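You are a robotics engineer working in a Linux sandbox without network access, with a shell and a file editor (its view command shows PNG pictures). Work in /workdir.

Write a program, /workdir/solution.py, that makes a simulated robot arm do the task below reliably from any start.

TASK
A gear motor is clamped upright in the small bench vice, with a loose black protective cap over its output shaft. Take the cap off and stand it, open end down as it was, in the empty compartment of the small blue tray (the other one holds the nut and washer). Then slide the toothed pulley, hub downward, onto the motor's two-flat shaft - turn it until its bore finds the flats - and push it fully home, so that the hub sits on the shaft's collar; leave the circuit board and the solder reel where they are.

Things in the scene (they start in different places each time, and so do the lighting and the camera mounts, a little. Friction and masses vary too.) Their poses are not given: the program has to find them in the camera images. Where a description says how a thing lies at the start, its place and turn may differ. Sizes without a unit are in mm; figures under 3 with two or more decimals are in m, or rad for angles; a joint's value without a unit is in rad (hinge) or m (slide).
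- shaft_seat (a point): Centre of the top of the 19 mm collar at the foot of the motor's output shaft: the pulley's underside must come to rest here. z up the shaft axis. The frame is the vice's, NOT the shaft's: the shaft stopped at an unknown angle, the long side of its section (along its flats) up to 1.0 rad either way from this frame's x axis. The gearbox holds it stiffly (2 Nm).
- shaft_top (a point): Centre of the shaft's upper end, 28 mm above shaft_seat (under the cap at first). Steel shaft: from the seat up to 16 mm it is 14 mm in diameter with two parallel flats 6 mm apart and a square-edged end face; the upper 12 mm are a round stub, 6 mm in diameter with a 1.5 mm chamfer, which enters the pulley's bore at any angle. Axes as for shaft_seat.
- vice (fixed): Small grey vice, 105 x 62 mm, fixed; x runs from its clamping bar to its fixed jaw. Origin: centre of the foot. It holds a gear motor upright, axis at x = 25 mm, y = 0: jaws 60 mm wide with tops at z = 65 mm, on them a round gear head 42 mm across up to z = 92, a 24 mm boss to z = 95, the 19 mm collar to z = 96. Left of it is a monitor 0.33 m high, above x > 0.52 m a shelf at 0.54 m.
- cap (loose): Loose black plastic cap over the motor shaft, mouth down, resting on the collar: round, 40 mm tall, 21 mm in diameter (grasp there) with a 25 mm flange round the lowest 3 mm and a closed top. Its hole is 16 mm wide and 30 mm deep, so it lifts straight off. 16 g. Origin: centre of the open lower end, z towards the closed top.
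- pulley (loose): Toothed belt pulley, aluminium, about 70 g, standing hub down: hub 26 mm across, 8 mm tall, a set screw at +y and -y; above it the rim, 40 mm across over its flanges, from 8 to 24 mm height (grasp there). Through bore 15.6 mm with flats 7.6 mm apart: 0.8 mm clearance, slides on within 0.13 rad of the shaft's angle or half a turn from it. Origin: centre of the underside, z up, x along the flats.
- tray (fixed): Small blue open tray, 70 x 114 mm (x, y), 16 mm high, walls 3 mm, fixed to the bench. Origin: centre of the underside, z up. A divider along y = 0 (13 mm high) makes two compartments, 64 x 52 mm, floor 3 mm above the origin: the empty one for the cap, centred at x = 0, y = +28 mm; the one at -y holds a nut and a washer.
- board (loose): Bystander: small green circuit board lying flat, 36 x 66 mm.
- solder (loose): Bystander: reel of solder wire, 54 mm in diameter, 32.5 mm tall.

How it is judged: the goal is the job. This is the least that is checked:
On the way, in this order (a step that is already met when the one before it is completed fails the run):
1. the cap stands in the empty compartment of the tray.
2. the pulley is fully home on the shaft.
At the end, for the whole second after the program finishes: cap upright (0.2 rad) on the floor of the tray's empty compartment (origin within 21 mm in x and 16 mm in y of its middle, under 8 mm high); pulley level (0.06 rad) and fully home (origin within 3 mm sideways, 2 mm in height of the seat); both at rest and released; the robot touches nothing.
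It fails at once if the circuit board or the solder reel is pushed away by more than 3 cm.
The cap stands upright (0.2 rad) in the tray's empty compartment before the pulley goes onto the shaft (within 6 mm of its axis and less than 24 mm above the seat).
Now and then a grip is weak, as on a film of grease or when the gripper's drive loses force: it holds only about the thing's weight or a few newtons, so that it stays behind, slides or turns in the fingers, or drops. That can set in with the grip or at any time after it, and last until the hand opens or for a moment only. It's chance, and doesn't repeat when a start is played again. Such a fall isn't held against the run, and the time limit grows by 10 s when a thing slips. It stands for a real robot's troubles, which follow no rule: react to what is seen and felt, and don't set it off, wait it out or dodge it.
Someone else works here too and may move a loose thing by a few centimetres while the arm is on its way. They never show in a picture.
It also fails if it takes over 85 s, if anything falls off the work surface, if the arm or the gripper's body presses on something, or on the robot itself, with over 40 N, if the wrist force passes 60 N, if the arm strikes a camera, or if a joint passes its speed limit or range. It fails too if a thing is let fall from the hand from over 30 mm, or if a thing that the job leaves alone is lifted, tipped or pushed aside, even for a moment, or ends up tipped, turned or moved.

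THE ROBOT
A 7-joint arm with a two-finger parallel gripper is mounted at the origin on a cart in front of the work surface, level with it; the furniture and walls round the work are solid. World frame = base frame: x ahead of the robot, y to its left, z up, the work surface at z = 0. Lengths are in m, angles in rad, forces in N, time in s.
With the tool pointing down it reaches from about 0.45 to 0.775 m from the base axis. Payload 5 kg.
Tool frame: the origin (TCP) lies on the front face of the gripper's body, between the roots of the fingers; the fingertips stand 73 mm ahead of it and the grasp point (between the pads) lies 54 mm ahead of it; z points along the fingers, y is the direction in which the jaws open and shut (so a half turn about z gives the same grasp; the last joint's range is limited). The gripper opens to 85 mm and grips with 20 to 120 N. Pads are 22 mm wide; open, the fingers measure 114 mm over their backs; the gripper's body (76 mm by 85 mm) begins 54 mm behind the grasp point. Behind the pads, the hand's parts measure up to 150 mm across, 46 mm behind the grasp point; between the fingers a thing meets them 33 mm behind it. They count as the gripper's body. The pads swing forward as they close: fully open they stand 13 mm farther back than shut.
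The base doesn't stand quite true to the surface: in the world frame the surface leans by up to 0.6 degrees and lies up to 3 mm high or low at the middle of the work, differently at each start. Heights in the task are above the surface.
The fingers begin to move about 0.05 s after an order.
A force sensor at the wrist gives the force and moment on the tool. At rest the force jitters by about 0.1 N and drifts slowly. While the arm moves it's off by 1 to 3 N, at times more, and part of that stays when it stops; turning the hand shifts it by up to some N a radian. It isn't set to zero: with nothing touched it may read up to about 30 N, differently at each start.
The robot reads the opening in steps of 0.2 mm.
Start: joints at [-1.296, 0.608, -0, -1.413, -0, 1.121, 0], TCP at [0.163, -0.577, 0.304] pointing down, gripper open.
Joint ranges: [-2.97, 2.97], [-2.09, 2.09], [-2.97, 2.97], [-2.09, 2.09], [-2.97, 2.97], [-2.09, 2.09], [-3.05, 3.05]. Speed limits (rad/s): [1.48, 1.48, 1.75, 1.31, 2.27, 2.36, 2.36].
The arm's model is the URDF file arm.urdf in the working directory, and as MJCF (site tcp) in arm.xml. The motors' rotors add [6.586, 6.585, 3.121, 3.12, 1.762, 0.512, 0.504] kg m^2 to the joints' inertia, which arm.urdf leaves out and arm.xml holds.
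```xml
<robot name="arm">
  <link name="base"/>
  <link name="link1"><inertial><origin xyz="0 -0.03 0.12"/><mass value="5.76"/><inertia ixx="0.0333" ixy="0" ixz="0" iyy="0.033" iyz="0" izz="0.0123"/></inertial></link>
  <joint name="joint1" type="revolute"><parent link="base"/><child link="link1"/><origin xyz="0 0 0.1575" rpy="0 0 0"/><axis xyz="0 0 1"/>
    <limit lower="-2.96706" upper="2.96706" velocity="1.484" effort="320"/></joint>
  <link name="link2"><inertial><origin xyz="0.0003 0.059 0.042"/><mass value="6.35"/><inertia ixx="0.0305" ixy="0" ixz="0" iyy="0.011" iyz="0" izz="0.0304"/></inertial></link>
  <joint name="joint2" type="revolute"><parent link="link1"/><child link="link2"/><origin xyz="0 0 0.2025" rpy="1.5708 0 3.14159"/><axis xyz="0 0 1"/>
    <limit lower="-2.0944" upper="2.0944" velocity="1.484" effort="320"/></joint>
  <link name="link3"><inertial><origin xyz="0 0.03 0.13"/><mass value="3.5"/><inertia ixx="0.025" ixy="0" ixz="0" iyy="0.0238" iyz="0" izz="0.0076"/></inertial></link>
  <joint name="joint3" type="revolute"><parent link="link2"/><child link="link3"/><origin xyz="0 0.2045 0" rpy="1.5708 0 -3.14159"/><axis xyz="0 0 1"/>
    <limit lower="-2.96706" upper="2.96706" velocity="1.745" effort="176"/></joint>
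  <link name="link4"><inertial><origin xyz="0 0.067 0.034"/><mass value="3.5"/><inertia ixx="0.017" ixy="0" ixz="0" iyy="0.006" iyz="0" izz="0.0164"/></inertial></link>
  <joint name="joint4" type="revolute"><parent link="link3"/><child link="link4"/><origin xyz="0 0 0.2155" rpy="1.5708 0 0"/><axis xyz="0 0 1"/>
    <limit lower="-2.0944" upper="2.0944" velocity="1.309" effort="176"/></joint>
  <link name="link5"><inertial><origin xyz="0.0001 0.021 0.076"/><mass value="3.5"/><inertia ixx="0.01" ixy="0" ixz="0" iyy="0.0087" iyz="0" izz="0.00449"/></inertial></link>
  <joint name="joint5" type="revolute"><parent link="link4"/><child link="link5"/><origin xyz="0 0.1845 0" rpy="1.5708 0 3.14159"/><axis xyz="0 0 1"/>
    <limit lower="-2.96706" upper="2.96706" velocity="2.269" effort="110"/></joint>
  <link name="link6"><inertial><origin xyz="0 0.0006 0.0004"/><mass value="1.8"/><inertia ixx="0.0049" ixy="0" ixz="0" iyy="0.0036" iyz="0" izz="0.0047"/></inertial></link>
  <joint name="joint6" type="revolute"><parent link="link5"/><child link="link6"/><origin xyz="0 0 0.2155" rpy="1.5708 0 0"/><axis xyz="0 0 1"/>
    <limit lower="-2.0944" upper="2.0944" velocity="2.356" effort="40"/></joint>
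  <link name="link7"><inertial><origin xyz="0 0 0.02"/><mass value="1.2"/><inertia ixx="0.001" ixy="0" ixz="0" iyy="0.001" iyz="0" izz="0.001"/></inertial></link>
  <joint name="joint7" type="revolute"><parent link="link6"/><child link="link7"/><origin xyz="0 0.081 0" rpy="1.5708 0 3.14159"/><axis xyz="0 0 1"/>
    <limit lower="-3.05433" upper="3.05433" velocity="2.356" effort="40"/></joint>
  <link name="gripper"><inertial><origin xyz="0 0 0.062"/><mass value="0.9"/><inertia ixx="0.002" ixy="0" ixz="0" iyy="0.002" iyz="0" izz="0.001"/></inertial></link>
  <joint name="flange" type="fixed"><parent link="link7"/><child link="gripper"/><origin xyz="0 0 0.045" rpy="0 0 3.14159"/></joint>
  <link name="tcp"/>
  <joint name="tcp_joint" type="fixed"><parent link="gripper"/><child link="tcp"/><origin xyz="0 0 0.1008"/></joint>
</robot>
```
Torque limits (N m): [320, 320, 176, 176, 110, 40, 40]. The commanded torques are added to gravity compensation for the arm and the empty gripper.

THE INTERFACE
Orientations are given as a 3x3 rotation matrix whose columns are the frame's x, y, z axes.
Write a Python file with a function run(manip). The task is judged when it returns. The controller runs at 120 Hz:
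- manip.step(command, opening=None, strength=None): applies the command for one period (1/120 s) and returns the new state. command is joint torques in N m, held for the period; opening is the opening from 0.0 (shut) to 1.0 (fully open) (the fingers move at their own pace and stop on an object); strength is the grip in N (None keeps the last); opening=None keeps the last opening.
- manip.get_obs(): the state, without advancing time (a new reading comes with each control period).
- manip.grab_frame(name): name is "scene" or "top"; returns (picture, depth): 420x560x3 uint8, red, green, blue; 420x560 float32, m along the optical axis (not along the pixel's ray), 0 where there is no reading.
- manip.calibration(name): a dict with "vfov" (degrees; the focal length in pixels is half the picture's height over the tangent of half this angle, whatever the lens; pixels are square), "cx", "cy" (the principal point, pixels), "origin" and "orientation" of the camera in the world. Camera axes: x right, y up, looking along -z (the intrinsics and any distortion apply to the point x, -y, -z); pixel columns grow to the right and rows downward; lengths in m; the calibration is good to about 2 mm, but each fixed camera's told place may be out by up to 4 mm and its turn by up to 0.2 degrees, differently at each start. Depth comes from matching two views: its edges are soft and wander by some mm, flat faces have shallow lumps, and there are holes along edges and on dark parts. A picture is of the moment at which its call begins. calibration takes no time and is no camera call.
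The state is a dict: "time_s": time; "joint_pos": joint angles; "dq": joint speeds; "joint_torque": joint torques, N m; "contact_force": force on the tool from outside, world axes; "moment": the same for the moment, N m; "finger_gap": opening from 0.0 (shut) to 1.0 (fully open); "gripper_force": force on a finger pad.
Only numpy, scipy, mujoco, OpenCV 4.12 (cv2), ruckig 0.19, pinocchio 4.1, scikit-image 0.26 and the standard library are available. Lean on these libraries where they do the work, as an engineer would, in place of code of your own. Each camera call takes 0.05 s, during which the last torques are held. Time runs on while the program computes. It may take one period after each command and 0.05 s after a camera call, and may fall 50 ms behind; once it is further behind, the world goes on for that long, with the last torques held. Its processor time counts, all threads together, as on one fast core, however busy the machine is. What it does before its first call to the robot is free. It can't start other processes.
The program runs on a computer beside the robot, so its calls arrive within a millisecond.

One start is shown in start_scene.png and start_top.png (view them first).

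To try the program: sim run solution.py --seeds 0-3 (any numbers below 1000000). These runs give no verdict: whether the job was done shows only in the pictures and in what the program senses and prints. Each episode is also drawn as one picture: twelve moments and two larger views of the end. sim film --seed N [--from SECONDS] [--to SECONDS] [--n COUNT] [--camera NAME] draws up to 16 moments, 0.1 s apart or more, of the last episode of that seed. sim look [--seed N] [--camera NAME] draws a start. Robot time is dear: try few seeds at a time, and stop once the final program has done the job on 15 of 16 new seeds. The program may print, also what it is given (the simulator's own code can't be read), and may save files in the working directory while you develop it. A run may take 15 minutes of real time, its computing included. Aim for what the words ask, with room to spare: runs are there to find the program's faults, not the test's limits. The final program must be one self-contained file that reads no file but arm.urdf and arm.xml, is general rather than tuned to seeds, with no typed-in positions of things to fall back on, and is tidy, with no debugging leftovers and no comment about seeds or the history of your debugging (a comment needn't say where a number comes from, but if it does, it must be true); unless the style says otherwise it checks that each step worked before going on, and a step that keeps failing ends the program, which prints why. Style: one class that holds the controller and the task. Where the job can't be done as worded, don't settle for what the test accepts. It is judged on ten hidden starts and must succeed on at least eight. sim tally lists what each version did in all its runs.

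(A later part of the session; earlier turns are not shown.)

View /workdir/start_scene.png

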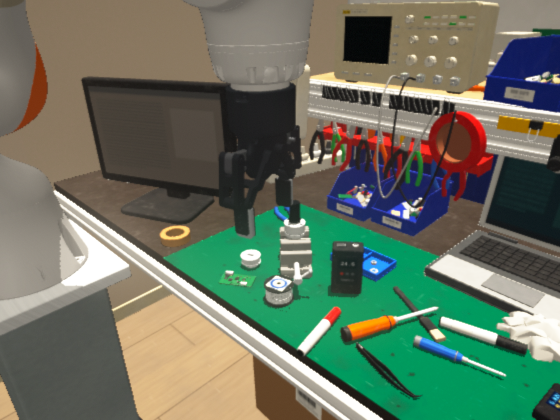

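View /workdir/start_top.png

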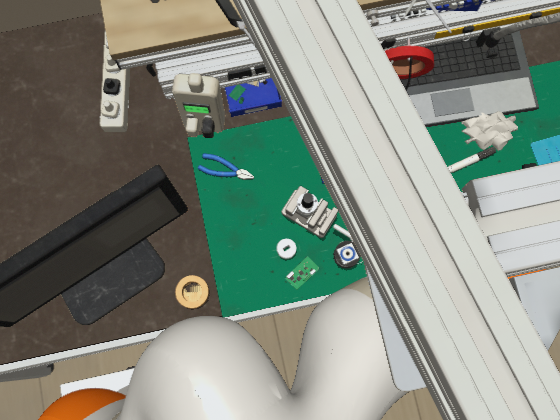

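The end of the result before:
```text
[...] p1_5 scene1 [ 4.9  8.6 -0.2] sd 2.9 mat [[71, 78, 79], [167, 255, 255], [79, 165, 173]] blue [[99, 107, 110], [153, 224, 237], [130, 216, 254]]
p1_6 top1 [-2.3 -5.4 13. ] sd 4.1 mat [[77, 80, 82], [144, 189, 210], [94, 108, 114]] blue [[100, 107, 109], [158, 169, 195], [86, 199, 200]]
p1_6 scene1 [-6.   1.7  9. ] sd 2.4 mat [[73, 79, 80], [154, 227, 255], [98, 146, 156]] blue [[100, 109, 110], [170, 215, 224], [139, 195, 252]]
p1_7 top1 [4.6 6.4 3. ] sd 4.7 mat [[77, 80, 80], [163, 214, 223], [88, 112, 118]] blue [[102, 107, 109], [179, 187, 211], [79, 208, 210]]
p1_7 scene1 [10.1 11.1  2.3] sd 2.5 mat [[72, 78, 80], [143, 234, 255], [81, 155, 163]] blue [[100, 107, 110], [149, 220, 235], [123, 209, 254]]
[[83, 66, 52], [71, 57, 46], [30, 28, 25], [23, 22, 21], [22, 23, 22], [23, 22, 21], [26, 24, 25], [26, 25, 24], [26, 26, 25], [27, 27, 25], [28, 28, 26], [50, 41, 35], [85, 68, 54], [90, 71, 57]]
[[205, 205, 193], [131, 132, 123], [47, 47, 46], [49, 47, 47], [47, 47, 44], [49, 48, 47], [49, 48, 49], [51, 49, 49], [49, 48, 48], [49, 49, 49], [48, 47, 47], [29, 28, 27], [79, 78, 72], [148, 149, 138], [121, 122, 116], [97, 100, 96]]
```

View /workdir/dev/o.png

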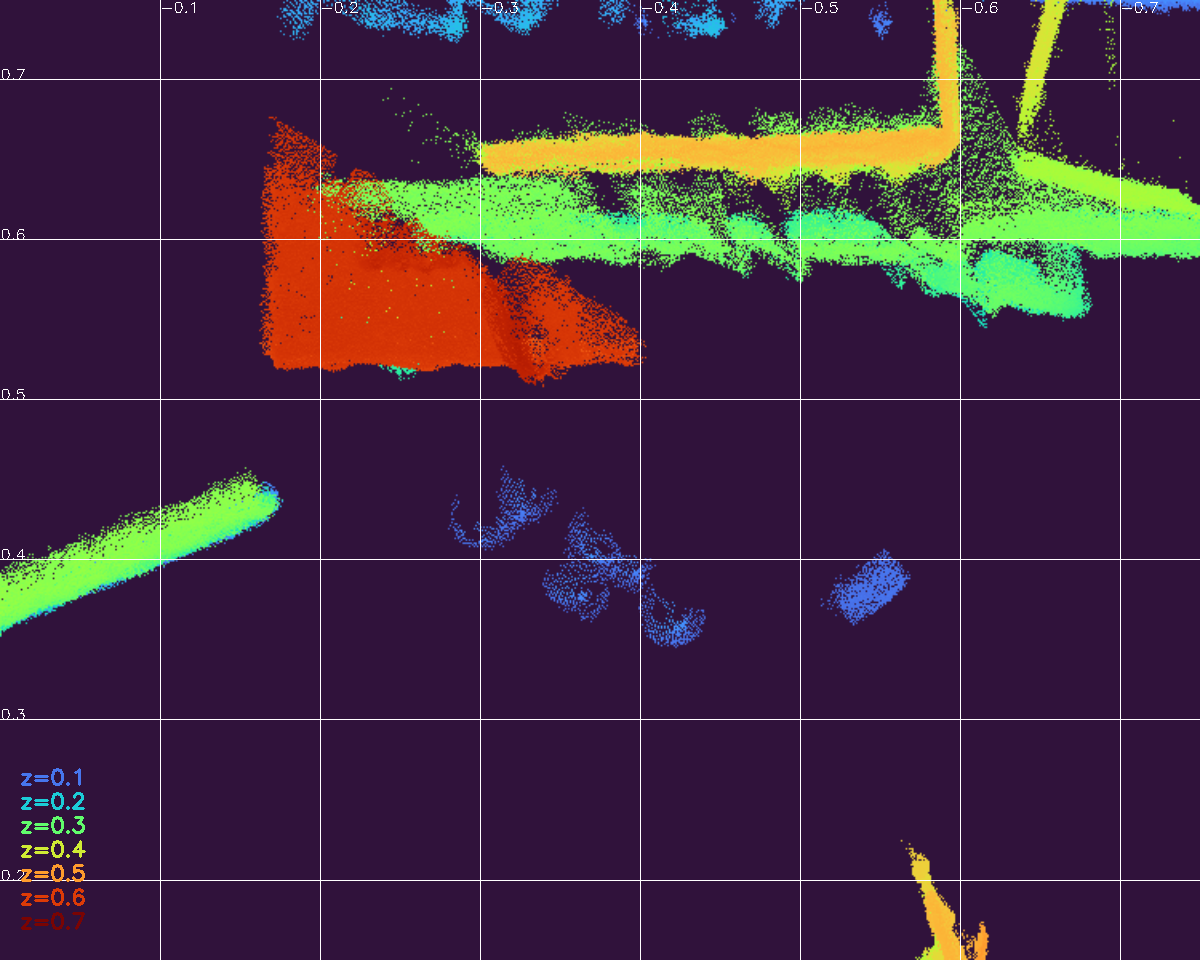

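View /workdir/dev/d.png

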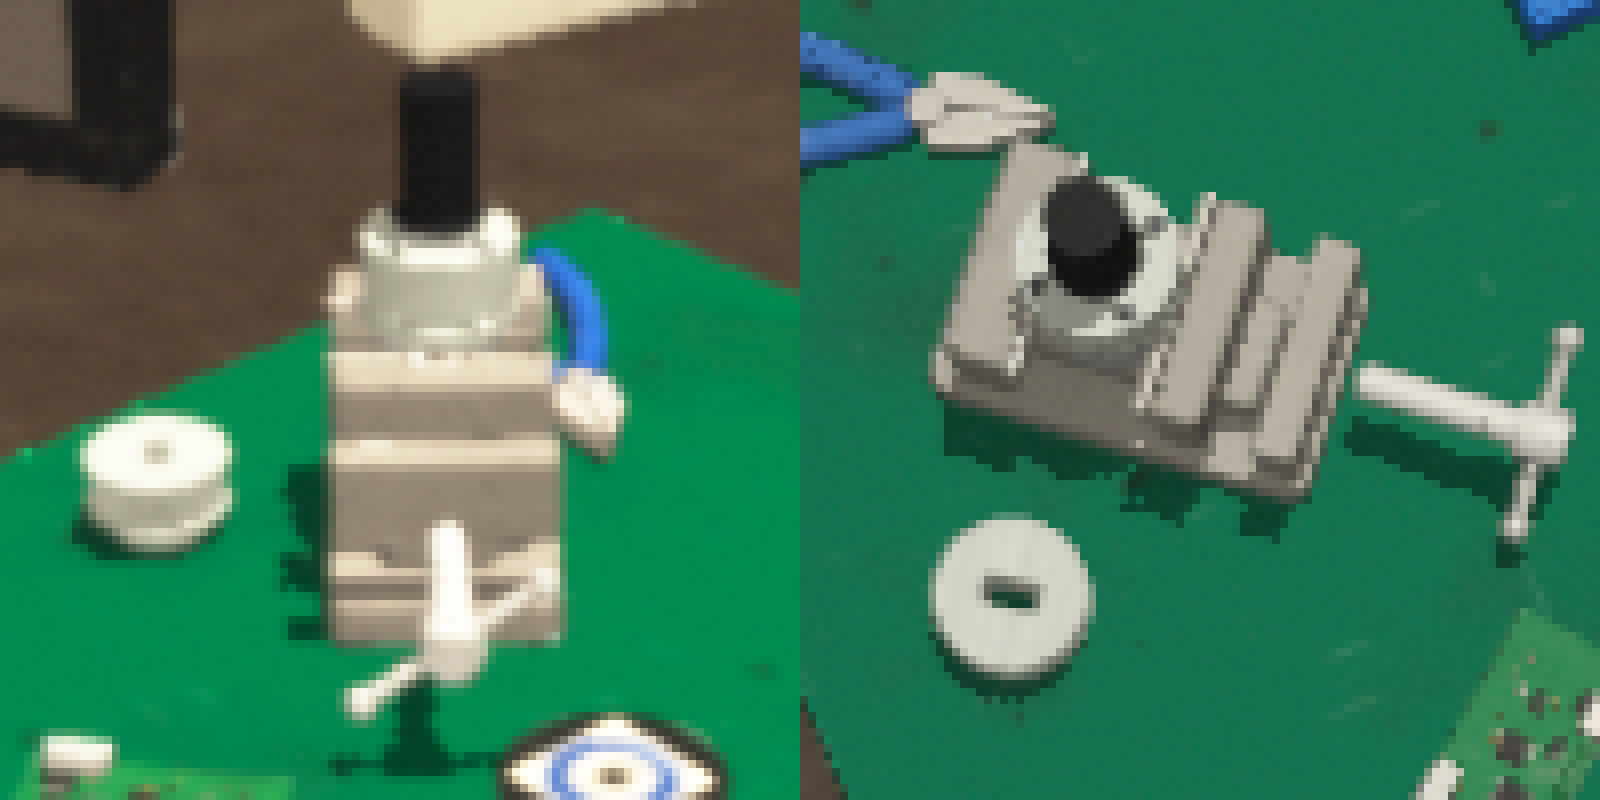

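```bash
cd /workdir; cat > solution.py <<'E'
"""Take the cap off the gear motor, stand it in the tray and fit the pulley on the shaft.

Things are found by matching their silhouettes in both cameras. The shaft is then gauged by
touch, and the pulley is fitted under Cartesian impedance control.

A pose is (x, y, z, yaw, pitch) of the point between the shut fingertips; pitch is about the
axis along which the jaws move. Units are m, rad, N and s.
"""
from types import SimpleNamespace

import cv2
import mujoco
import numpy as np
import ruckig

DT = 1 / 120

# Hand
TIP = 0.073                     # fingertips ahead of the TCP
STROKE = 0.085
WRIST = 0.300                   # wrist centre behind the fingertips
MIN_WRIST_RADIUS = 0.425        # any nearer to the base and the elbow meets its limit
YAW_RANGE = 2.8                 # either way from the arm's own bearing
# Boxes round the hand: underside above the fingertips, half width across and along the jaws.
HAND_BOXES = ((0.000, 0.014, 0.046), (0.030, 0.022, 0.062), (0.050, 0.022, 0.076),
              (0.070, 0.044, 0.076))

# Things
SEAT_Z, SHOULDER, SHAFT_LENGTH, STUB_WIDTH = 0.096, 0.016, 0.028, 0.006
CAP_WIDTH, CAP_HEIGHT, CAP_GRIP_Z = 0.021, 0.040, 0.017
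PULLEY_WIDTH, PULLEY_HEIGHT, PULLEY_GRIP_Z = 0.040, 0.024, 0.006
TRAY_SIZE, TRAY_FLOOR, COMPARTMENT_Y = (0.070, 0.114, 0.016), 0.003, 0.028

# Stiffness across the jaws, along them, vertically (N/m) and in yaw (N m/rad).
STIFF = (4000, 4000, 4000, 100)
CENTRING = (4000, 0, 4000, 100)
PRESSING = (4000, 4000, 1500, 100)
YIELDING = (500, 500, 1500, 100)
TURNING = (2000, 2000, 1500, 10)
TILT_STIFFNESS = 250
MIN_DAMPING = 12.0              # 1/s, for modes with little or no stiffness

PIXEL = 0.001                   # cell size of the rectified pictures
ATTEMPTS = 4


def rotation(vector):
    return cv2.Rodrigues(np.asarray(vector, float))[0]


def direction(angle):
    return np.array([np.cos(angle), np.sin(angle)])


def bearing(point):
    return np.arctan2(point[1], point[0])


def cylinder(diameter, bottom, top):
    rim = diameter / 2 * direction(np.linspace(0, 2 * np.pi, 32, endpoint=False)).T
    return np.array([(x, y, z) for x, y in rim for z in (bottom, top)])


def box(size, yaw):
    corners = np.array([(x, y, z) for x in (-.5, .5) for y in (-.5, .5) for z in (0, 1)])
    return (corners * size) @ rotation([0, 0, yaw]).T


def cap_shape(z):
    """A shape is a list of convex parts, each given by its corners."""
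    return [cylinder(CAP_WIDTH, z, z + CAP_HEIGHT), cylinder(0.025, z, z + 0.003)]


def pulley_shape():
    return [cylinder(0.026, 0, 0.008), cylinder(PULLEY_WIDTH, 0.008, PULLEY_HEIGHT)]


class PulleyFitter:
    """The arm's controller, its vision and the task."""

    def __init__(self, manip):
        cv2.setNumThreads(1)
        self.model = mujoco.MjModel.from_xml_path("arm.xml")
        self.model.opt.gravity[:] = 0
        self.model.site("tcp").pos[2] += TIP
        self.data = mujoco.MjData(self.model)
        self.manip = manip
        self.sense(manip.get_obs())
        self.target = np.r_[self.tip, bearing(self.axes[:, 0]), 0.0]
        self.lookout = self.target + [0, 0, 0.12, 0, 0]
        self.stiffness = STIFF
        self.opening, self.strength = STROKE, 40.0
        self.load_width = None          # width of the thing in the fingers

        self.views = {}
        self.camera_shift = {"top": np.zeros(3), "scene": np.zeros(3)}
        self.work_area = None
        self.obstacles = None
        self.offset = np.zeros(2)       # from places as seen to places as felt
        self.bench_z = 0.0
        self.motor_seen = self.compartment_seen = self.tray_yaw = None
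        self.shaft_top = None

    # ------------------------------------------------------------------ control

    def sense(self, obs):
        self.obs = obs
        self.data.qpos[:], self.data.qvel[:] = obs["joint_pos"], obs["dq"]
        mujoco.mj_forward(self.model, self.data)
        self.tip = self.data.site_xpos[0].copy()
        self.axes = self.data.site_xmat[0].reshape(3, 3).copy()
        self.jacobian = np.zeros((6, 7))
        mujoco.mj_jacSite(self.model, self.data, self.jacobian[:3], self.jacobian[3:], 0)
        self.twist = self.jacobian @ self.data.qvel
        self.gap = obs["finger_gap"] * STROKE

    @staticmethod
    def lean(point):
        """Rotation vector that keeps the wrist far enough from the base."""
        angle = max(0.0, MIN_WRIST_RADIUS - np.hypot(*point[:2])) / WRIST
        return angle * np.r_[direction(bearing(point) + np.pi / 2), 0]

    def step(self, velocity=np.zeros(5), acceleration=np.zeros(5)):
        """One period of impedance control towards self.target, every mode well damped."""
        heading = rotation([0, 0, self.target[3]])
        wanted = (rotation(self.lean(self.target)) @ heading @ rotation([0, self.target[4], 0])
                  @ np.diag([1.0, -1, -1]))
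        error = np.r_[self.target[:3] - self.tip, cv2.Rodrigues(wanted @ self.axes.T)[0][:, 0]]
        to_twist = np.zeros((6, 5))
        to_twist[:3, :3], to_twist[5, 3], to_twist[3:, 4] = np.eye(3), 1, heading[:, 1]
        spring = np.diag([0, 0, 0, TILT_STIFFNESS, TILT_STIFFNESS, self.stiffness[3]]) * 1.0
        spring[:3, :3] = heading @ np.diag(self.stiffness[:3]) @ heading.T

        jac, q, dq = self.jacobian, self.data.qpos, self.data.qvel
        mass, jac_dot = np.zeros((7, 7)), np.zeros((6, 7))
        mujoco.mj_fullM(self.model, self.data, mass)
        mujoco.mj_jacDot(self.model, self.data, jac_dot[:3], jac_dot[3:], self.tip,
                         self.model.site_bodyid[0])
        mobility = np.linalg.solve(mass, jac.T)
        inertia = np.linalg.inv(jac @ mobility)
        root = np.linalg.cholesky(inertia)
        inverse_root = np.linalg.inv(root)
        squares, modes = np.linalg.eigh(inverse_root @ spring @ inverse_root.T)
        rates = np.maximum(1.8 * np.sqrt(np.abs(squares)), MIN_DAMPING)
        damper = (root @ modes * rates) @ (root @ modes).T
        wrench = (spring @ error + damper @ (to_twist @ velocity - self.twist)
                  + inertia @ (to_twist @ acceleration - jac_dot @ dq))

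        posture = -20 * dq
        posture[2] -= 200 * q[2]        # keeps the elbow upright
        null_space = np.eye(7) - jac.T @ inertia @ mobility.T
        self.command(jac.T @ wrench + null_space @ mass @ posture + self.data.qfrc_bias)

    def command(self, torque):
        self.sense(self.manip.step(torque, opening=self.opening / STROKE, strength=self.strength))

    def wait(self, duration):
        for _ in range(round(duration / DT)):
            self.step()

    def stop_here(self):
        self.target[:3] = self.tip
        self.wait(0.2)

    def holding(self):
        return self.load_width is not None and abs(self.gap - self.load_width) < 0.003

    def load_lost(self):
        return self.load_width is not None and self.gap < self.load_width - 0.006

    def path(self, goal, speed, turn_rate):
        """Yield the pose, velocity and acceleration of a smooth straight move to goal."""
        start, span = self.target.copy(), goal - self.target
        length = max(np.linalg.norm(span[:3]), 1e-5)
        turn = max(np.linalg.norm(span[3:]), 1e-5)
        motion, profile = ruckig.InputParameter(1), ruckig.Trajectory(1)
        motion.target_position = [1.0]
        motion.max_velocity = [min(speed / length, turn_rate / turn)]
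        motion.max_acceleration = [min(0.8 / length, 5.0 / turn)]
        motion.max_jerk = [min(6.0 / length, 40.0 / turn)]
        ruckig.Ruckig(1).calculate(motion, profile)
        for time in np.arange(DT, profile.duration + DT, DT):
            (s,), (rate,), (change,) = profile.at_time(min(time, profile.duration))
            yield start + s * span, rate * span, change * span

    def move(self, xy=None, z=None, yaw=None, pitch=None, speed=0.25, turn_rate=1.5,
             guard=15.0, stiffness=STIFF):
        """Move in a straight line. False if something is in the way or the load is lost."""
        goal = self.target.copy()
        for index, value in ((slice(2), xy), (2, z), (3, yaw), (4, pitch)):
            if value is not None:
                goal[index] = value
        self.stiffness = stiffness
        tare = np.array(self.obs["contact_force"])
        for self.target, velocity, acceleration in self.path(goal, speed, turn_rate):
            self.step(velocity, acceleration)
            if np.linalg.norm(self.obs["contact_force"] - tare) > guard or self.load_lost():
                self.stop_here()
                return False
        return True

    def rise(self, z, speed=0.2):
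        """Go straight up, away from whatever is being touched."""
        return self.move(z=max(z, self.tip[2]), speed=speed, guard=35.0)

    def travel(self, xy, z, yaw):
        """Go to a place above the work, never lower on the way than at its ends."""
        if not self.move(xy, z, yaw, 0.0):
            raise RuntimeError("the hand met something on its way")

    def push_step(self, floor, force, speed):
        """One period of sinking at speed, towards floor, with no more than force."""
        lowest = max(floor, self.tip[2] - force / self.stiffness[2])
        sinking = self.target[2] - speed * DT > lowest
        self.target[2] = self.target[2] - speed * DT if sinking else lowest
        return np.array([0, 0, -speed * sinking, 0, 0])

    def press(self, floor, force, speed=0.02, stiffness=PRESSING):
        """Sink until the hand rests on something (True) or has come down to floor (False)."""
        self.stiffness = stiffness
        heights = []
        for _ in range(round(6.0 / DT)):
            self.step(self.push_step(floor, force, speed))
            heights.append(self.tip[2])
            if len(heights) > 30 and np.ptp(heights[-20:]) < 0.0002:
                break
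        return self.tip[2] - floor > 0.0012

    def open_to(self, width, speed=0.12):
        self.load_width = None
        self.opening = self.gap
        while self.opening != width:
            change = width - self.opening
            self.opening = width if abs(change) < speed * DT else (
                self.opening + np.sign(change) * speed * DT)
            self.step()
        self.wait(0.12)

    def grip(self, width, strength, centring):
        """Close gently; with centring the arm gives way until a fixed thing is in the middle."""
        self.stiffness = CENTRING if centring else STIFF
        self.strength = strength
        self.open_to(max(width - 0.004, 0.0), speed=0.04)
        self.opening, self.load_width = 0.0, width
        self.wait(0.35)
        if centring:
            self.target[:2] = self.tip[:2]
        self.stiffness = STIFF
        return self.holding()

    def release(self, width):
        self.target[:3] = self.tip
        self.wait(0.1)
        self.open_to(width, speed=0.07)

    # ------------------------------------------------------------------- vision

    def look(self, names=("top", "scene")):
        """Take pictures, with the arm at rest and no torque to be held meanwhile."""
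        self.wait(0.15)
        self.command(np.zeros(7))
        for name in names:
            picture, depth = self.manip.grab_frame(name)
            self.views[name] = self.make_view(picture, depth, self.manip.calibration(name))
        self.sense(self.manip.get_obs())

    @staticmethod
    def make_view(picture, depth, calibration):
        rows, columns = depth.shape
        focal = rows / 2 / np.tan(np.radians(calibration["vfov"]) / 2)
        intrinsics = np.array([[focal, 0, calibration["cx"]], [0, focal, calibration["cy"]],
                               [0, 0, 1]])
        projection = intrinsics @ np.diag([1, -1, -1]) @ np.array(calibration["orientation"]).T
        origin = np.array(calibration["origin"])
        v, u = np.mgrid[:rows, :columns].astype(np.float32)
        points = cv2.transform(cv2.merge([u * depth, v * depth, depth]),
                               np.c_[np.linalg.inv(projection), origin])
        points[depth == 0] = np.nan
        hue, saturation, value = cv2.split(cv2.cvtColor(picture, cv2.COLOR_RGB2HSV))
        chroma = saturation / np.float32(255) * value
        colours = {"green": (hue > 65) & (hue < 88) & (saturation > 110),
                   "blue": (hue > 96) & (hue < 113) & (saturation > 120) & (value > 60),
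                   "metal": (saturation < 75) & (value > 85),
                   "black": (value < 80) & (chroma < 17)}
        return SimpleNamespace(projection=projection, origin=origin, depth=depth, points=points,
                               colours=colours)

    def rectify(self, name, image, corner, size, z):
        """Resample a camera's image on the plane at height z: columns along x, rows along y."""
        view = self.views[name]
        grid = np.c_[PIXEL * np.eye(3, 2),
                     np.r_[corner, z] - view.origin - self.camera_shift[name]]
        return cv2.warpPerspective(image.astype(np.float32), view.projection @ grid, tuple(size),
                                   flags=cv2.INTER_LINEAR | cv2.WARP_INVERSE_MAP)

    def evidence(self, name, colour, top):
        """Per pixel: +1 for the colour, 0 where something taller than top hides it, else -1."""
        view = self.views[name]
        votes = np.where(view.colours[colour], np.float32(1), np.float32(-1))
        votes[view.points[..., 2] > top + 0.03] = 0
        if colour != "black":
            votes[view.colours["black"]] = 0
        return votes

    def template(self, name, shape, xy, z, half):
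        """The shape's silhouette on the plane at z, positive, in a negative border."""
        eye = self.views[name].origin - np.r_[xy, 0]
        mask = np.zeros((2 * half + 1, 2 * half + 1), np.uint8)
        for part in shape:
            flat = eye[:2] + (part - eye)[:, :2] * ((z - eye[2]) / (part[:, 2:] - eye[2]))
            outline = cv2.convexHull(np.round((flat / PIXEL + half) * 16).astype(np.int32))
            cv2.fillConvexPoly(mask, outline, 1, shift=4)
        border = cv2.dilate(mask, cv2.getStructuringElement(cv2.MORPH_ELLIPSE, (11, 11))) - mask
        return (mask / mask.sum() + border / -border.sum(dtype=float)).astype(np.float32) / 2

    def match(self, names, colour, shapes, centre, reach):
        """Best (score, xy, index) among shapes within reach of centre. 1 is a perfect score."""
        corners = np.vstack([part for shape in shapes for part in shape])
        bottom, top = corners[:, 2].min(), corners[:, 2].max()
        z = (bottom + top) / 2
        half = int((np.abs(corners[:, :2]).max() + 1.4 * (top - bottom)) / PIXEL) + 7
        cells = np.ceil(np.broadcast_to(reach, 2) / PIXEL).astype(int)
        maps = {name: self.rectify(name, self.evidence(name, colour, top),
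                                   centre - (cells + half) * PIXEL, 2 * (cells + half) + 1, z)
                for name in names}
        best = (-np.inf, None, None)
        for index, shape in enumerate(shapes):
            scores = sum(cv2.matchTemplate(maps[name], self.template(name, shape, centre, z, half),
                                           cv2.TM_CCORR) for name in names) / len(names)
            _, score, _, peak = cv2.minMaxLoc(scores)
            if score > best[0]:
                summit = np.argwhere(scores > score - 0.02)[:, ::-1]
                summit = summit[np.abs(summit - peak).max(axis=1) < 8]
                weights = scores[summit[:, 1], summit[:, 0]] - score + 0.02
                cell = np.average(summit, axis=0, weights=weights)
                best = (score, centre + (cell - cells) * PIXEL, index)
        return best

    def search(self, names, colour, shape):
        """(score, xy) of the shape's best place in the whole work area."""
        _, xy, _ = self.match(names, colour, [shape], *self.work_area)
        return self.match(names, colour, [shape], xy, 0.012)[:2]

    def survey(self):
        """First look: the work area, the motor and the tray, with the cameras made to agree."""
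        self.look()
        scene = self.views["scene"]
        mat = scene.points[scene.colours["green"] & (np.abs(scene.points[..., 2]) < 0.02)][:, :2]
        mat = mat[np.hypot(*mat.T) < 0.775]
        low, high = np.percentile(mat, [0.2, 99.8], axis=0)
        self.work_area = ((low + high) / 2, (high - low) / 2)

        pulley = self.find_pulley()
        if pulley is None:
            raise RuntimeError("the pulley is not to be seen")
        score, sighting, _ = self.match(["scene"], "metal", [pulley_shape()], pulley, 0.03)
        if score > 0.5:
            ray = np.r_[pulley, 0] - scene.origin
            miss = np.r_[pulley - sighting, 0]
            self.camera_shift["scene"] = miss - ray * (miss @ ray) / (ray @ ray)

        score, xy = self.search(self.views, "black", cap_shape(SEAT_Z))
        if score < 0.35:
            raise RuntimeError("the cap is not to be seen on the motor")
        score, from_top, _ = self.match(["top"], "black", [cap_shape(SEAT_Z)], xy, 0.012)
        self.motor_seen = from_top if score > 0.6 else xy
        self.find_tray()
        self.map_obstacles()

    def find_pulley(self):
        score, xy = self.search(["top"], "metal", pulley_shape())
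        return xy if score > 0.6 else None

    def find_tray(self):
        """Fit the tray's outline, then take the compartment that shows no metal."""
        _, xy, _ = self.match(self.views, "blue", [[cylinder(0.09, 0, TRAY_SIZE[2])]],
                              *self.work_area)
        yaw = 0.0
        for turns, reach in ((np.arange(-8, 8) * np.pi / 16, 0.04), (np.arange(-4, 5) * .03, .01)):
            shapes = [[box(TRAY_SIZE, yaw + turn)] for turn in turns]
            score, xy, index = self.match(self.views, "blue", shapes, xy, reach)
            yaw += turns[index]
        if score < 0.15:
            raise RuntimeError("the tray is not to be seen")

        def emptiness(centre):
            total = 0.0
            for name, view in self.views.items():
                low = view.points[..., 2] < 0.025
                votes = view.colours["blue"] - 20.0 * (view.colours["metal"] & low)
                total += self.rectify(name, votes, centre - 0.02, (41, 41), 0.005).mean()
            return total

        centres = [xy + side * COMPARTMENT_Y * direction(yaw + np.pi / 2) for side in (1, -1)]
        self.compartment_seen, self.tray_yaw = max(centres, key=emptiness), yaw

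    def map_obstacles(self):
        """Points that stand above the bench, without the false ones at edges in depth."""
        clouds = []
        for name, jump in (("top", 0.12), ("scene", 0.025)):
            view = self.views[name]
            smooth = cv2.morphologyEx(view.depth, cv2.MORPH_GRADIENT, np.ones((3, 3))) < jump
            z = view.points[..., 2]
            clouds.append(view.points[smooth & (z > 0.025) & (z < 0.2)] + self.camera_shift[name])
        self.obstacles = np.vstack(clouds)

    def roomiest_yaw(self, xy, z, own_radius):
        """The yaw that leaves the hand most room with its fingertips at a place as seen."""
        points = self.obstacles - np.r_[xy, z]
        distance = np.hypot(points[:, 0], points[:, 1])
        points = points[(distance > own_radius) & (distance < 0.12)]

        def room(yaw):
            local = np.abs(points[:, :2] @ rotation([0, 0, yaw])[:2, :2])
            gaps = np.full(len(points), 0.03)
            for underside, *extent in HAND_BOXES:
                outside = np.c_[local - extent, underside - points[:, 2]]
                gaps = np.minimum(gaps, np.linalg.norm(np.maximum(outside, 0), axis=1))
            return -np.sum((0.03 - gaps) ** 3) * 1e6 - 0.1 * abs(yaw - self.target[3])

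        return max(bearing(xy) + np.linspace(-np.pi / 2, np.pi / 2, 25), key=room)

    # --------------------------------------------------------------------- task

    def safe_z(self):
        """A height at which the empty fingers clear the capped motor."""
        return self.bench_z + SEAT_Z + CAP_HEIGHT + 0.02

    def withdraw(self):
        """Go where neither camera's view is blocked, and look."""
        self.load_width = None
        self.rise(self.safe_z())
        self.travel(self.lookout[:2], self.lookout[2], self.lookout[3])
        self.look()
        self.map_obstacles()

    def move_cap(self, seen, base_z):
        """Carry the cap from where it stands to the tray. Returns what went wrong, or None."""
        on_motor = base_z > TRAY_SIZE[2]
        grip_z = self.bench_z + base_z + CAP_GRIP_Z
        place_z = self.bench_z + TRAY_FLOOR + CAP_GRIP_Z
        place_yaw = self.roomiest_yaw(self.compartment_seen, place_z, 0.03)
        yaw = place_yaw if on_motor else self.roomiest_yaw(seen, grip_z, 0.03)
        self.opening = 0.05
        self.travel(seen + self.offset, self.safe_z(), yaw)
        if not self.move(z=grip_z, speed=0.08, guard=8.0):
            return "the fingers met something beside the cap"
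        if not self.grip(CAP_WIDTH, 40.0, centring=on_motor):
            self.release(0.05)
            return "the fingers did not close on the cap"
        if on_motor:
            self.offset = self.tip[:2] - seen

        goal = self.compartment_seen + self.offset
        clear_z = self.bench_z + SEAT_Z + SHAFT_LENGTH + CAP_GRIP_Z + 0.012
        halfway = (self.tip[:2] + goal) / 2
        if not (self.move(z=clear_z, speed=0.12, stiffness=YIELDING)
                and self.move(halfway, yaw=place_yaw)
                and self.move(goal, clear_z - 0.04)
                and self.move(z=place_z + 0.022, speed=0.15, guard=8.0)):
            if self.load_lost():
                return "the cap slipped out of the fingers"
            raise RuntimeError("the hand met something while carrying the cap")
        landed = self.press(place_z - 0.012, 4.0)
        self.release(0.04)
        self.rise(self.safe_z() - 0.04)
        return None if landed else "the cap did not meet the tray's floor"

    def cap_in_tray(self):
        shapes = [cap_shape(TRAY_FLOOR)]
        fits = [self.match([name], "black", shapes, self.compartment_seen, 0.025)
                for name in self.views]
        print("cap fits", fits, self.compartment_seen)
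        return True

    def gauge_shaft(self):
        """Feel for the shaft's top, then pinch its round stub from two sides to find its axis."""
        top_z = self.bench_z + SEAT_Z + SHAFT_LENGTH
        xy = self.motor_seen + self.offset
        yaw = self.target[3]
        across = yaw - np.sign(yaw - bearing(xy)) * np.pi / 2
        self.rise(top_z + 0.02)
        self.opening = 0.0
        self.travel(xy, top_z + 0.02, across)
        self.move(z=top_z + 0.009)
        if not self.press(top_z - 0.011, 4.0):
            return "the fingertips missed the shaft's top"
        top_z = self.tip[2]
        self.rise(top_z + 0.003)
        self.open_to(0.03)
        if not self.move(z=top_z - 0.009, speed=0.05, guard=8.0):
            return "the fingers met something beside the shaft"
        for turn in (across, yaw):
            self.move(yaw=turn)
            pinched = self.grip(STUB_WIDTH, 25.0, centring=True)
            axis = self.tip[:2]
            self.release(0.022)
            if not pinched:
                return "the fingers did not close on the shaft's stub"
        self.shaft_top = np.r_[axis, top_z]
        self.offset = axis - self.motor_seen
        self.bench_z = top_z - SEAT_Z - SHAFT_LENGTH
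        return None

    def pick_pulley(self, seen):
        """Grip the pulley on the bench, unless it is moved while the arm is on its way."""
        def sight():
            return self.match(["scene"], "metal", [pulley_shape()], seen, 0.02)

        grip_z = self.bench_z + PULLEY_GRIP_Z
        score, before, _ = sight()
        self.opening = 0.062
        self.travel(seen + self.offset, self.safe_z(), self.roomiest_yaw(seen, grip_z, 0.032))
        self.move(z=grip_z + 0.06, speed=0.15, guard=8.0)
        self.look(["scene"])
        new_score, after, _ = sight()
        print("hover", score, new_score, after - before)
        if new_score < 0.6 * score or np.linalg.norm(after - before) > 0.004:
            return "the pulley has been moved"
        if not self.move(z=grip_z, speed=0.06, guard=8.0):
            return "the fingers met something beside the pulley"
        if not self.grip(PULLEY_WIDTH, 70.0, centring=False):
            self.release(0.062)
            return "the fingers did not close on the pulley"
        return None

    def pulley_level(self):
        """Height of the gripped pulley's underside above the seat."""
        return self.tip[2] - PULLEY_GRIP_Z - self.bench_z - SEAT_Z

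    def tip_z_for(self, level):
        return self.bench_z + SEAT_Z + level + PULLEY_GRIP_Z

    def thread_pulley(self):
        """Carry the pulley to the shaft and lower its bore over the stub."""
        axis = self.shaft_top[:2]
        pitch = self.lean(self.target)[:2] @ direction(self.target[3] + np.pi / 2)
        turn = self.target[3] - bearing(axis)
        yaw = bearing(axis) + np.copysign(max(abs(turn), np.pi + 0.4 - YAW_RANGE), turn)
        if not (self.move(z=self.tip_z_for(SHAFT_LENGTH + 0.008), speed=0.2)
                and self.move(axis, yaw=yaw, pitch=pitch, speed=0.2)):
            if self.load_lost():
                return "the pulley slipped out of the fingers"
            raise RuntimeError("the hand met something while carrying the pulley")
        floor = self.tip_z_for(SHOULDER + 0.003)
        self.press(floor, 5.0, stiffness=YIELDING)
        print("threaded", self.pulley_level(), self.tip[:2] - axis)
        return None

    def centre_pulley(self):
        """Trace the bore round the stub. Returns the hand's place at the middle of the slot."""
        start, trace = self.tip[:2], []
        self.stiffness = YIELDING
        for time in np.arange(0, 3.6, DT):
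            radius = 0.011 * min(1.0, time / 0.6)
            self.target[:2] = start + radius * direction(2.3 * time)
            self.step()
            trace.append(self.tip[:2])
        trace = np.array(trace)
        along = trace @ np.linalg.svd(trace - trace.mean(axis=0), full_matrices=False)[2][0]
        ends = trace[[along.argmin(), along.argmax()]]
        self.trace = trace
        print("slot", np.ptp(along), ends.mean(axis=0) - self.shaft_top[:2])
        self.target[:2] = self.tip[:2]
        return ends.mean(axis=0)

    def turn_onto_flats(self, centre):
        """Rest the pulley on the shaft's shoulder and turn it until it sinks."""
        axis, yaw = self.shaft_top[:2], self.target[3]
        self.move(centre, speed=0.03, stiffness=TURNING)
        floor = self.tip_z_for(-0.004)
        self.press(floor, 6.0, stiffness=TURNING)
        print("shoulder", self.pulley_level())
        if self.pulley_level() < SHOULDER - 0.004:
            return True
        shoulder_z = self.tip[2]
        rate = -0.55 * np.sign(yaw - bearing(axis))
        for turn in np.arange(0, np.pi + 0.3, abs(rate) * DT) * np.sign(rate):
            self.target[3] = yaw + turn
            self.target[:2] = axis + rotation([0, 0, turn])[:2, :2] @ (centre - axis)
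            self.step(self.push_step(floor, 6.0, 0.03) + [0, 0, 0, rate, 0])
            if self.tip[2] < shoulder_z - 0.001:
                print("dropped at", turn)
                return True
        return False

    def push_home(self):
        """Press on the pulley's top with the fingertips. Returns its height above the seat."""
        home_z = self.bench_z + SEAT_Z + PULLEY_HEIGHT
        self.rise(home_z + 0.010)
        self.open_to(0.02)
        self.move(self.shaft_top[:2], pitch=0.0)
        self.press(home_z - 0.012, 10.0)
        return self.tip[2] - home_z

    def run(self):
        self.travel(self.lookout[:2], self.lookout[2], self.lookout[3])
        self.survey()
        print(self.motor_seen, self.compartment_seen, self.tray_yaw, self.camera_shift)
        print(self.move_cap(self.motor_seen, SEAT_Z), self.offset, self.obs["time_s"])
        print(self.gauge_shaft(), self.offset, self.bench_z, self.obs["time_s"])
        for _ in range(3):
            self.withdraw()
            self.cap_in_tray()
            seen = self.find_pulley()
            fault = self.pick_pulley(seen)
            print(seen, fault, self.gap, self.obs["time_s"])
            if not fault:
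                break
        print(self.thread_pulley())
        print(self.turn_onto_flats(self.centre_pulley()))
        self.press(self.tip_z_for(-0.012), 10.0, stiffness=TURNING)
        print("level", self.pulley_level(), self.obs["time_s"])
        self.release(0.055)
        print("home", self.push_home())
        self.withdraw()


def run(manip):
    try:
        PulleyFitter(manip).run()
    except RuntimeError as reason:
        print(f"Stopped: {reason}.")
E
cat > dev/tv.py <<'E'
import sys,glob,time,pickle,os,numpy as np,cv2
os.chdir('/workdir');sys.path.insert(0,'/workdir')
import solution as S
class Fake:
    def __init__(s,d): s.d=d
    def get_obs(s): return dict(joint_pos=np.array([-1.296,.608,0,-1.413,0,1.121,0]),dq=np.zeros(7),finger_gap=1.,contact_force=np.zeros(3),time_s=0)
    def step(s,*a,**k): return s.get_obs()
    def grab_frame(s,n): return s.d[n+'1'][0]
    def calibration(s,n): return s.d[n+'1'][1]
np.set_printoptions(precision=4,suppress=True)
if __name__=='__main__':
  for f in sorted(glob.glob('dev/p1_*')):
    d=pickle.load(open(f,'rb')); r=S.PulleyFitter(Fake(d)); om=r.match
    sc=[]
    def m(*a): o=om(*a); sc.append(round(float(o[0]),2)); return o
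    r.match=m
    t=time.process_time(); r.survey(); t=time.process_time()-t
    p=r.find_pulley()
    print(f[4:8],'%.2fs'%t,sc,'\n  motor',r.motor_seen,'comp',r.compartment_seen,'%.2f'%r.tray_yaw,'pulley',p,'r %.3f'%np.hypot(*p),'shift',r.camera_shift['scene'],'yaws %.2f %.2f'%(r.roomiest_yaw(p,.006,.032),r.roomiest_yaw(r.compartment_seen,.02,.03)))
    c0=r.compartment_seen
    img,dep=d['top1'][0]; dep=dep.copy(); img=img.copy()
    u=r.views['top'].projection@(np.r_[c0,0]-r.views['top'].origin);u=(u[:2]/u[2]).astype(int)
    img[u[1]-40:u[1]+25,u[0]-22:]=200; dep[u[1]-40:u[1]+25,u[0]-22:]=.2
    r.views['top']=r.make_view(img,dep,d['top1'][1]); r.find_tray(); print('  scene only',(r.compartment_seen-c0)*1e3,'%.2f'%r.tray_yaw,sc[-1])
E
python dev/tv.py
```

```text
p1_0 1.08s [0.85, 0.84, 0.75, 0.68, 0.79, 0.77, 0.53, 0.7, 0.7, 0.85, 0.84] 
  motor [ 0.3876 -0.3572] comp [ 0.4875 -0.4294] -0.20 pulley [ 0.345  -0.2711] r 0.439 shift [ 0.0004 -0.0034 -0.0042] yaws -1.06 -1.25
  scene only [-0.2995 -0.9923] -0.20 0.26
p1_1 1.01s [0.83, 0.85, 0.72, 0.67, 0.79, 0.77, 0.43, 0.57, 0.61, 0.83, 0.85] 
  motor [ 0.4435 -0.3251] comp [ 0.4818 -0.4611] -0.06 pulley [ 0.4105 -0.2428] r 0.477 shift [-0.0016 -0.0015 -0.0036] yaws -1.45 -1.42
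  scene only [ 63.2216 234.8333] -0.73 0.22
p1_2 1.05s [0.84, 0.84, 0.84, 0.7, 0.79, 0.79, 0.42, 0.52, 0.57, 0.84, 0.84] 
  motor [ 0.4091 -0.3719] comp [ 0.4856 -0.459 ] 0.09 pulley [ 0.3601 -0.2956] r 0.466 shift [ 0.0048 -0.0041 -0.0002] yaws -0.95 -1.28
  scene only [ 60.4683 221.5783] -0.70 0.21
p1_3 1.05s [0.85, 0.85, 0.84, 0.66, 0.81, 0.79, 0.4, 0.58, 0.6, 0.85, 0.85] 
  motor [ 0.4265 -0.3019] comp [ 0.4849 -0.4657] -0.03 pulley [ 0.3705 -0.2465] r 0.445 shift [-0.0053  0.0038 -0.0004] yaws -0.72 -1.16
  scene only [ 19.1092 223.6165] -0.98 0.21
p1_4 1.05s [0.84, 0.87, 0.75, 0.58, 0.76, 0.67, 0.5, 0.54, 0.62, 0.84, 0.87] 
  motor [ 0.4331 -0.3146] comp [ 0.4568 -0.4467] 0.29 pulley [ 0.3892 -0.2483] r 0.462 shift [ 0.0019 -0.002  -0.0006] yaws -1.35 -0.77
  scene only [0.5844 0.0969] 0.30 0.28
p1_5 0.85s [0.84, 0.84, 0.84, 0.7, 0.74, 0.76, 0.39, 0.62, 0.61, 0.84, 0.84] 
  motor [ 0.3948 -0.3932] comp [ 0.4761 -0.4691] 0.20 pulley [ 0.3318 -0.3204] r 0.461 shift [-0.0015 -0.0005 -0.002 ] yaws -1.03 -1.04
  scene only [ 80.5127 249.2455] -0.76 0.22
p1_6 0.78s [0.87, 0.85, 0.82, 0.7, 0.73, 0.75, 0.46, 0.69, 0.72, 0.87, 0.85] 
  motor [ 0.3676 -0.4196] comp [ 0.4793 -0.3505] 0.17 pulley [ 0.3262 -0.3507] r 0.479 shift [-0.0007 -0.0044 -0.0053] yaws -0.95 -1.81
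  scene only [ 32.836  100.0378] -0.76 0.17
p1_7 1.00s [0.84, 0.85, 0.8, 0.71, 0.8, 0.81, 0.44, 0.68, 0.7, 0.84, 0.85] 
  motor [ 0.4076 -0.37  ] comp [ 0.4875 -0.4697] 0.03 pulley [ 0.3708 -0.2913] r 0.472 shift [ 0.0016 -0.0021 -0.001 ] yaws -1.19 -1.03
  scene only [-1.1785 -1.089 ] 0.03 0.27
```

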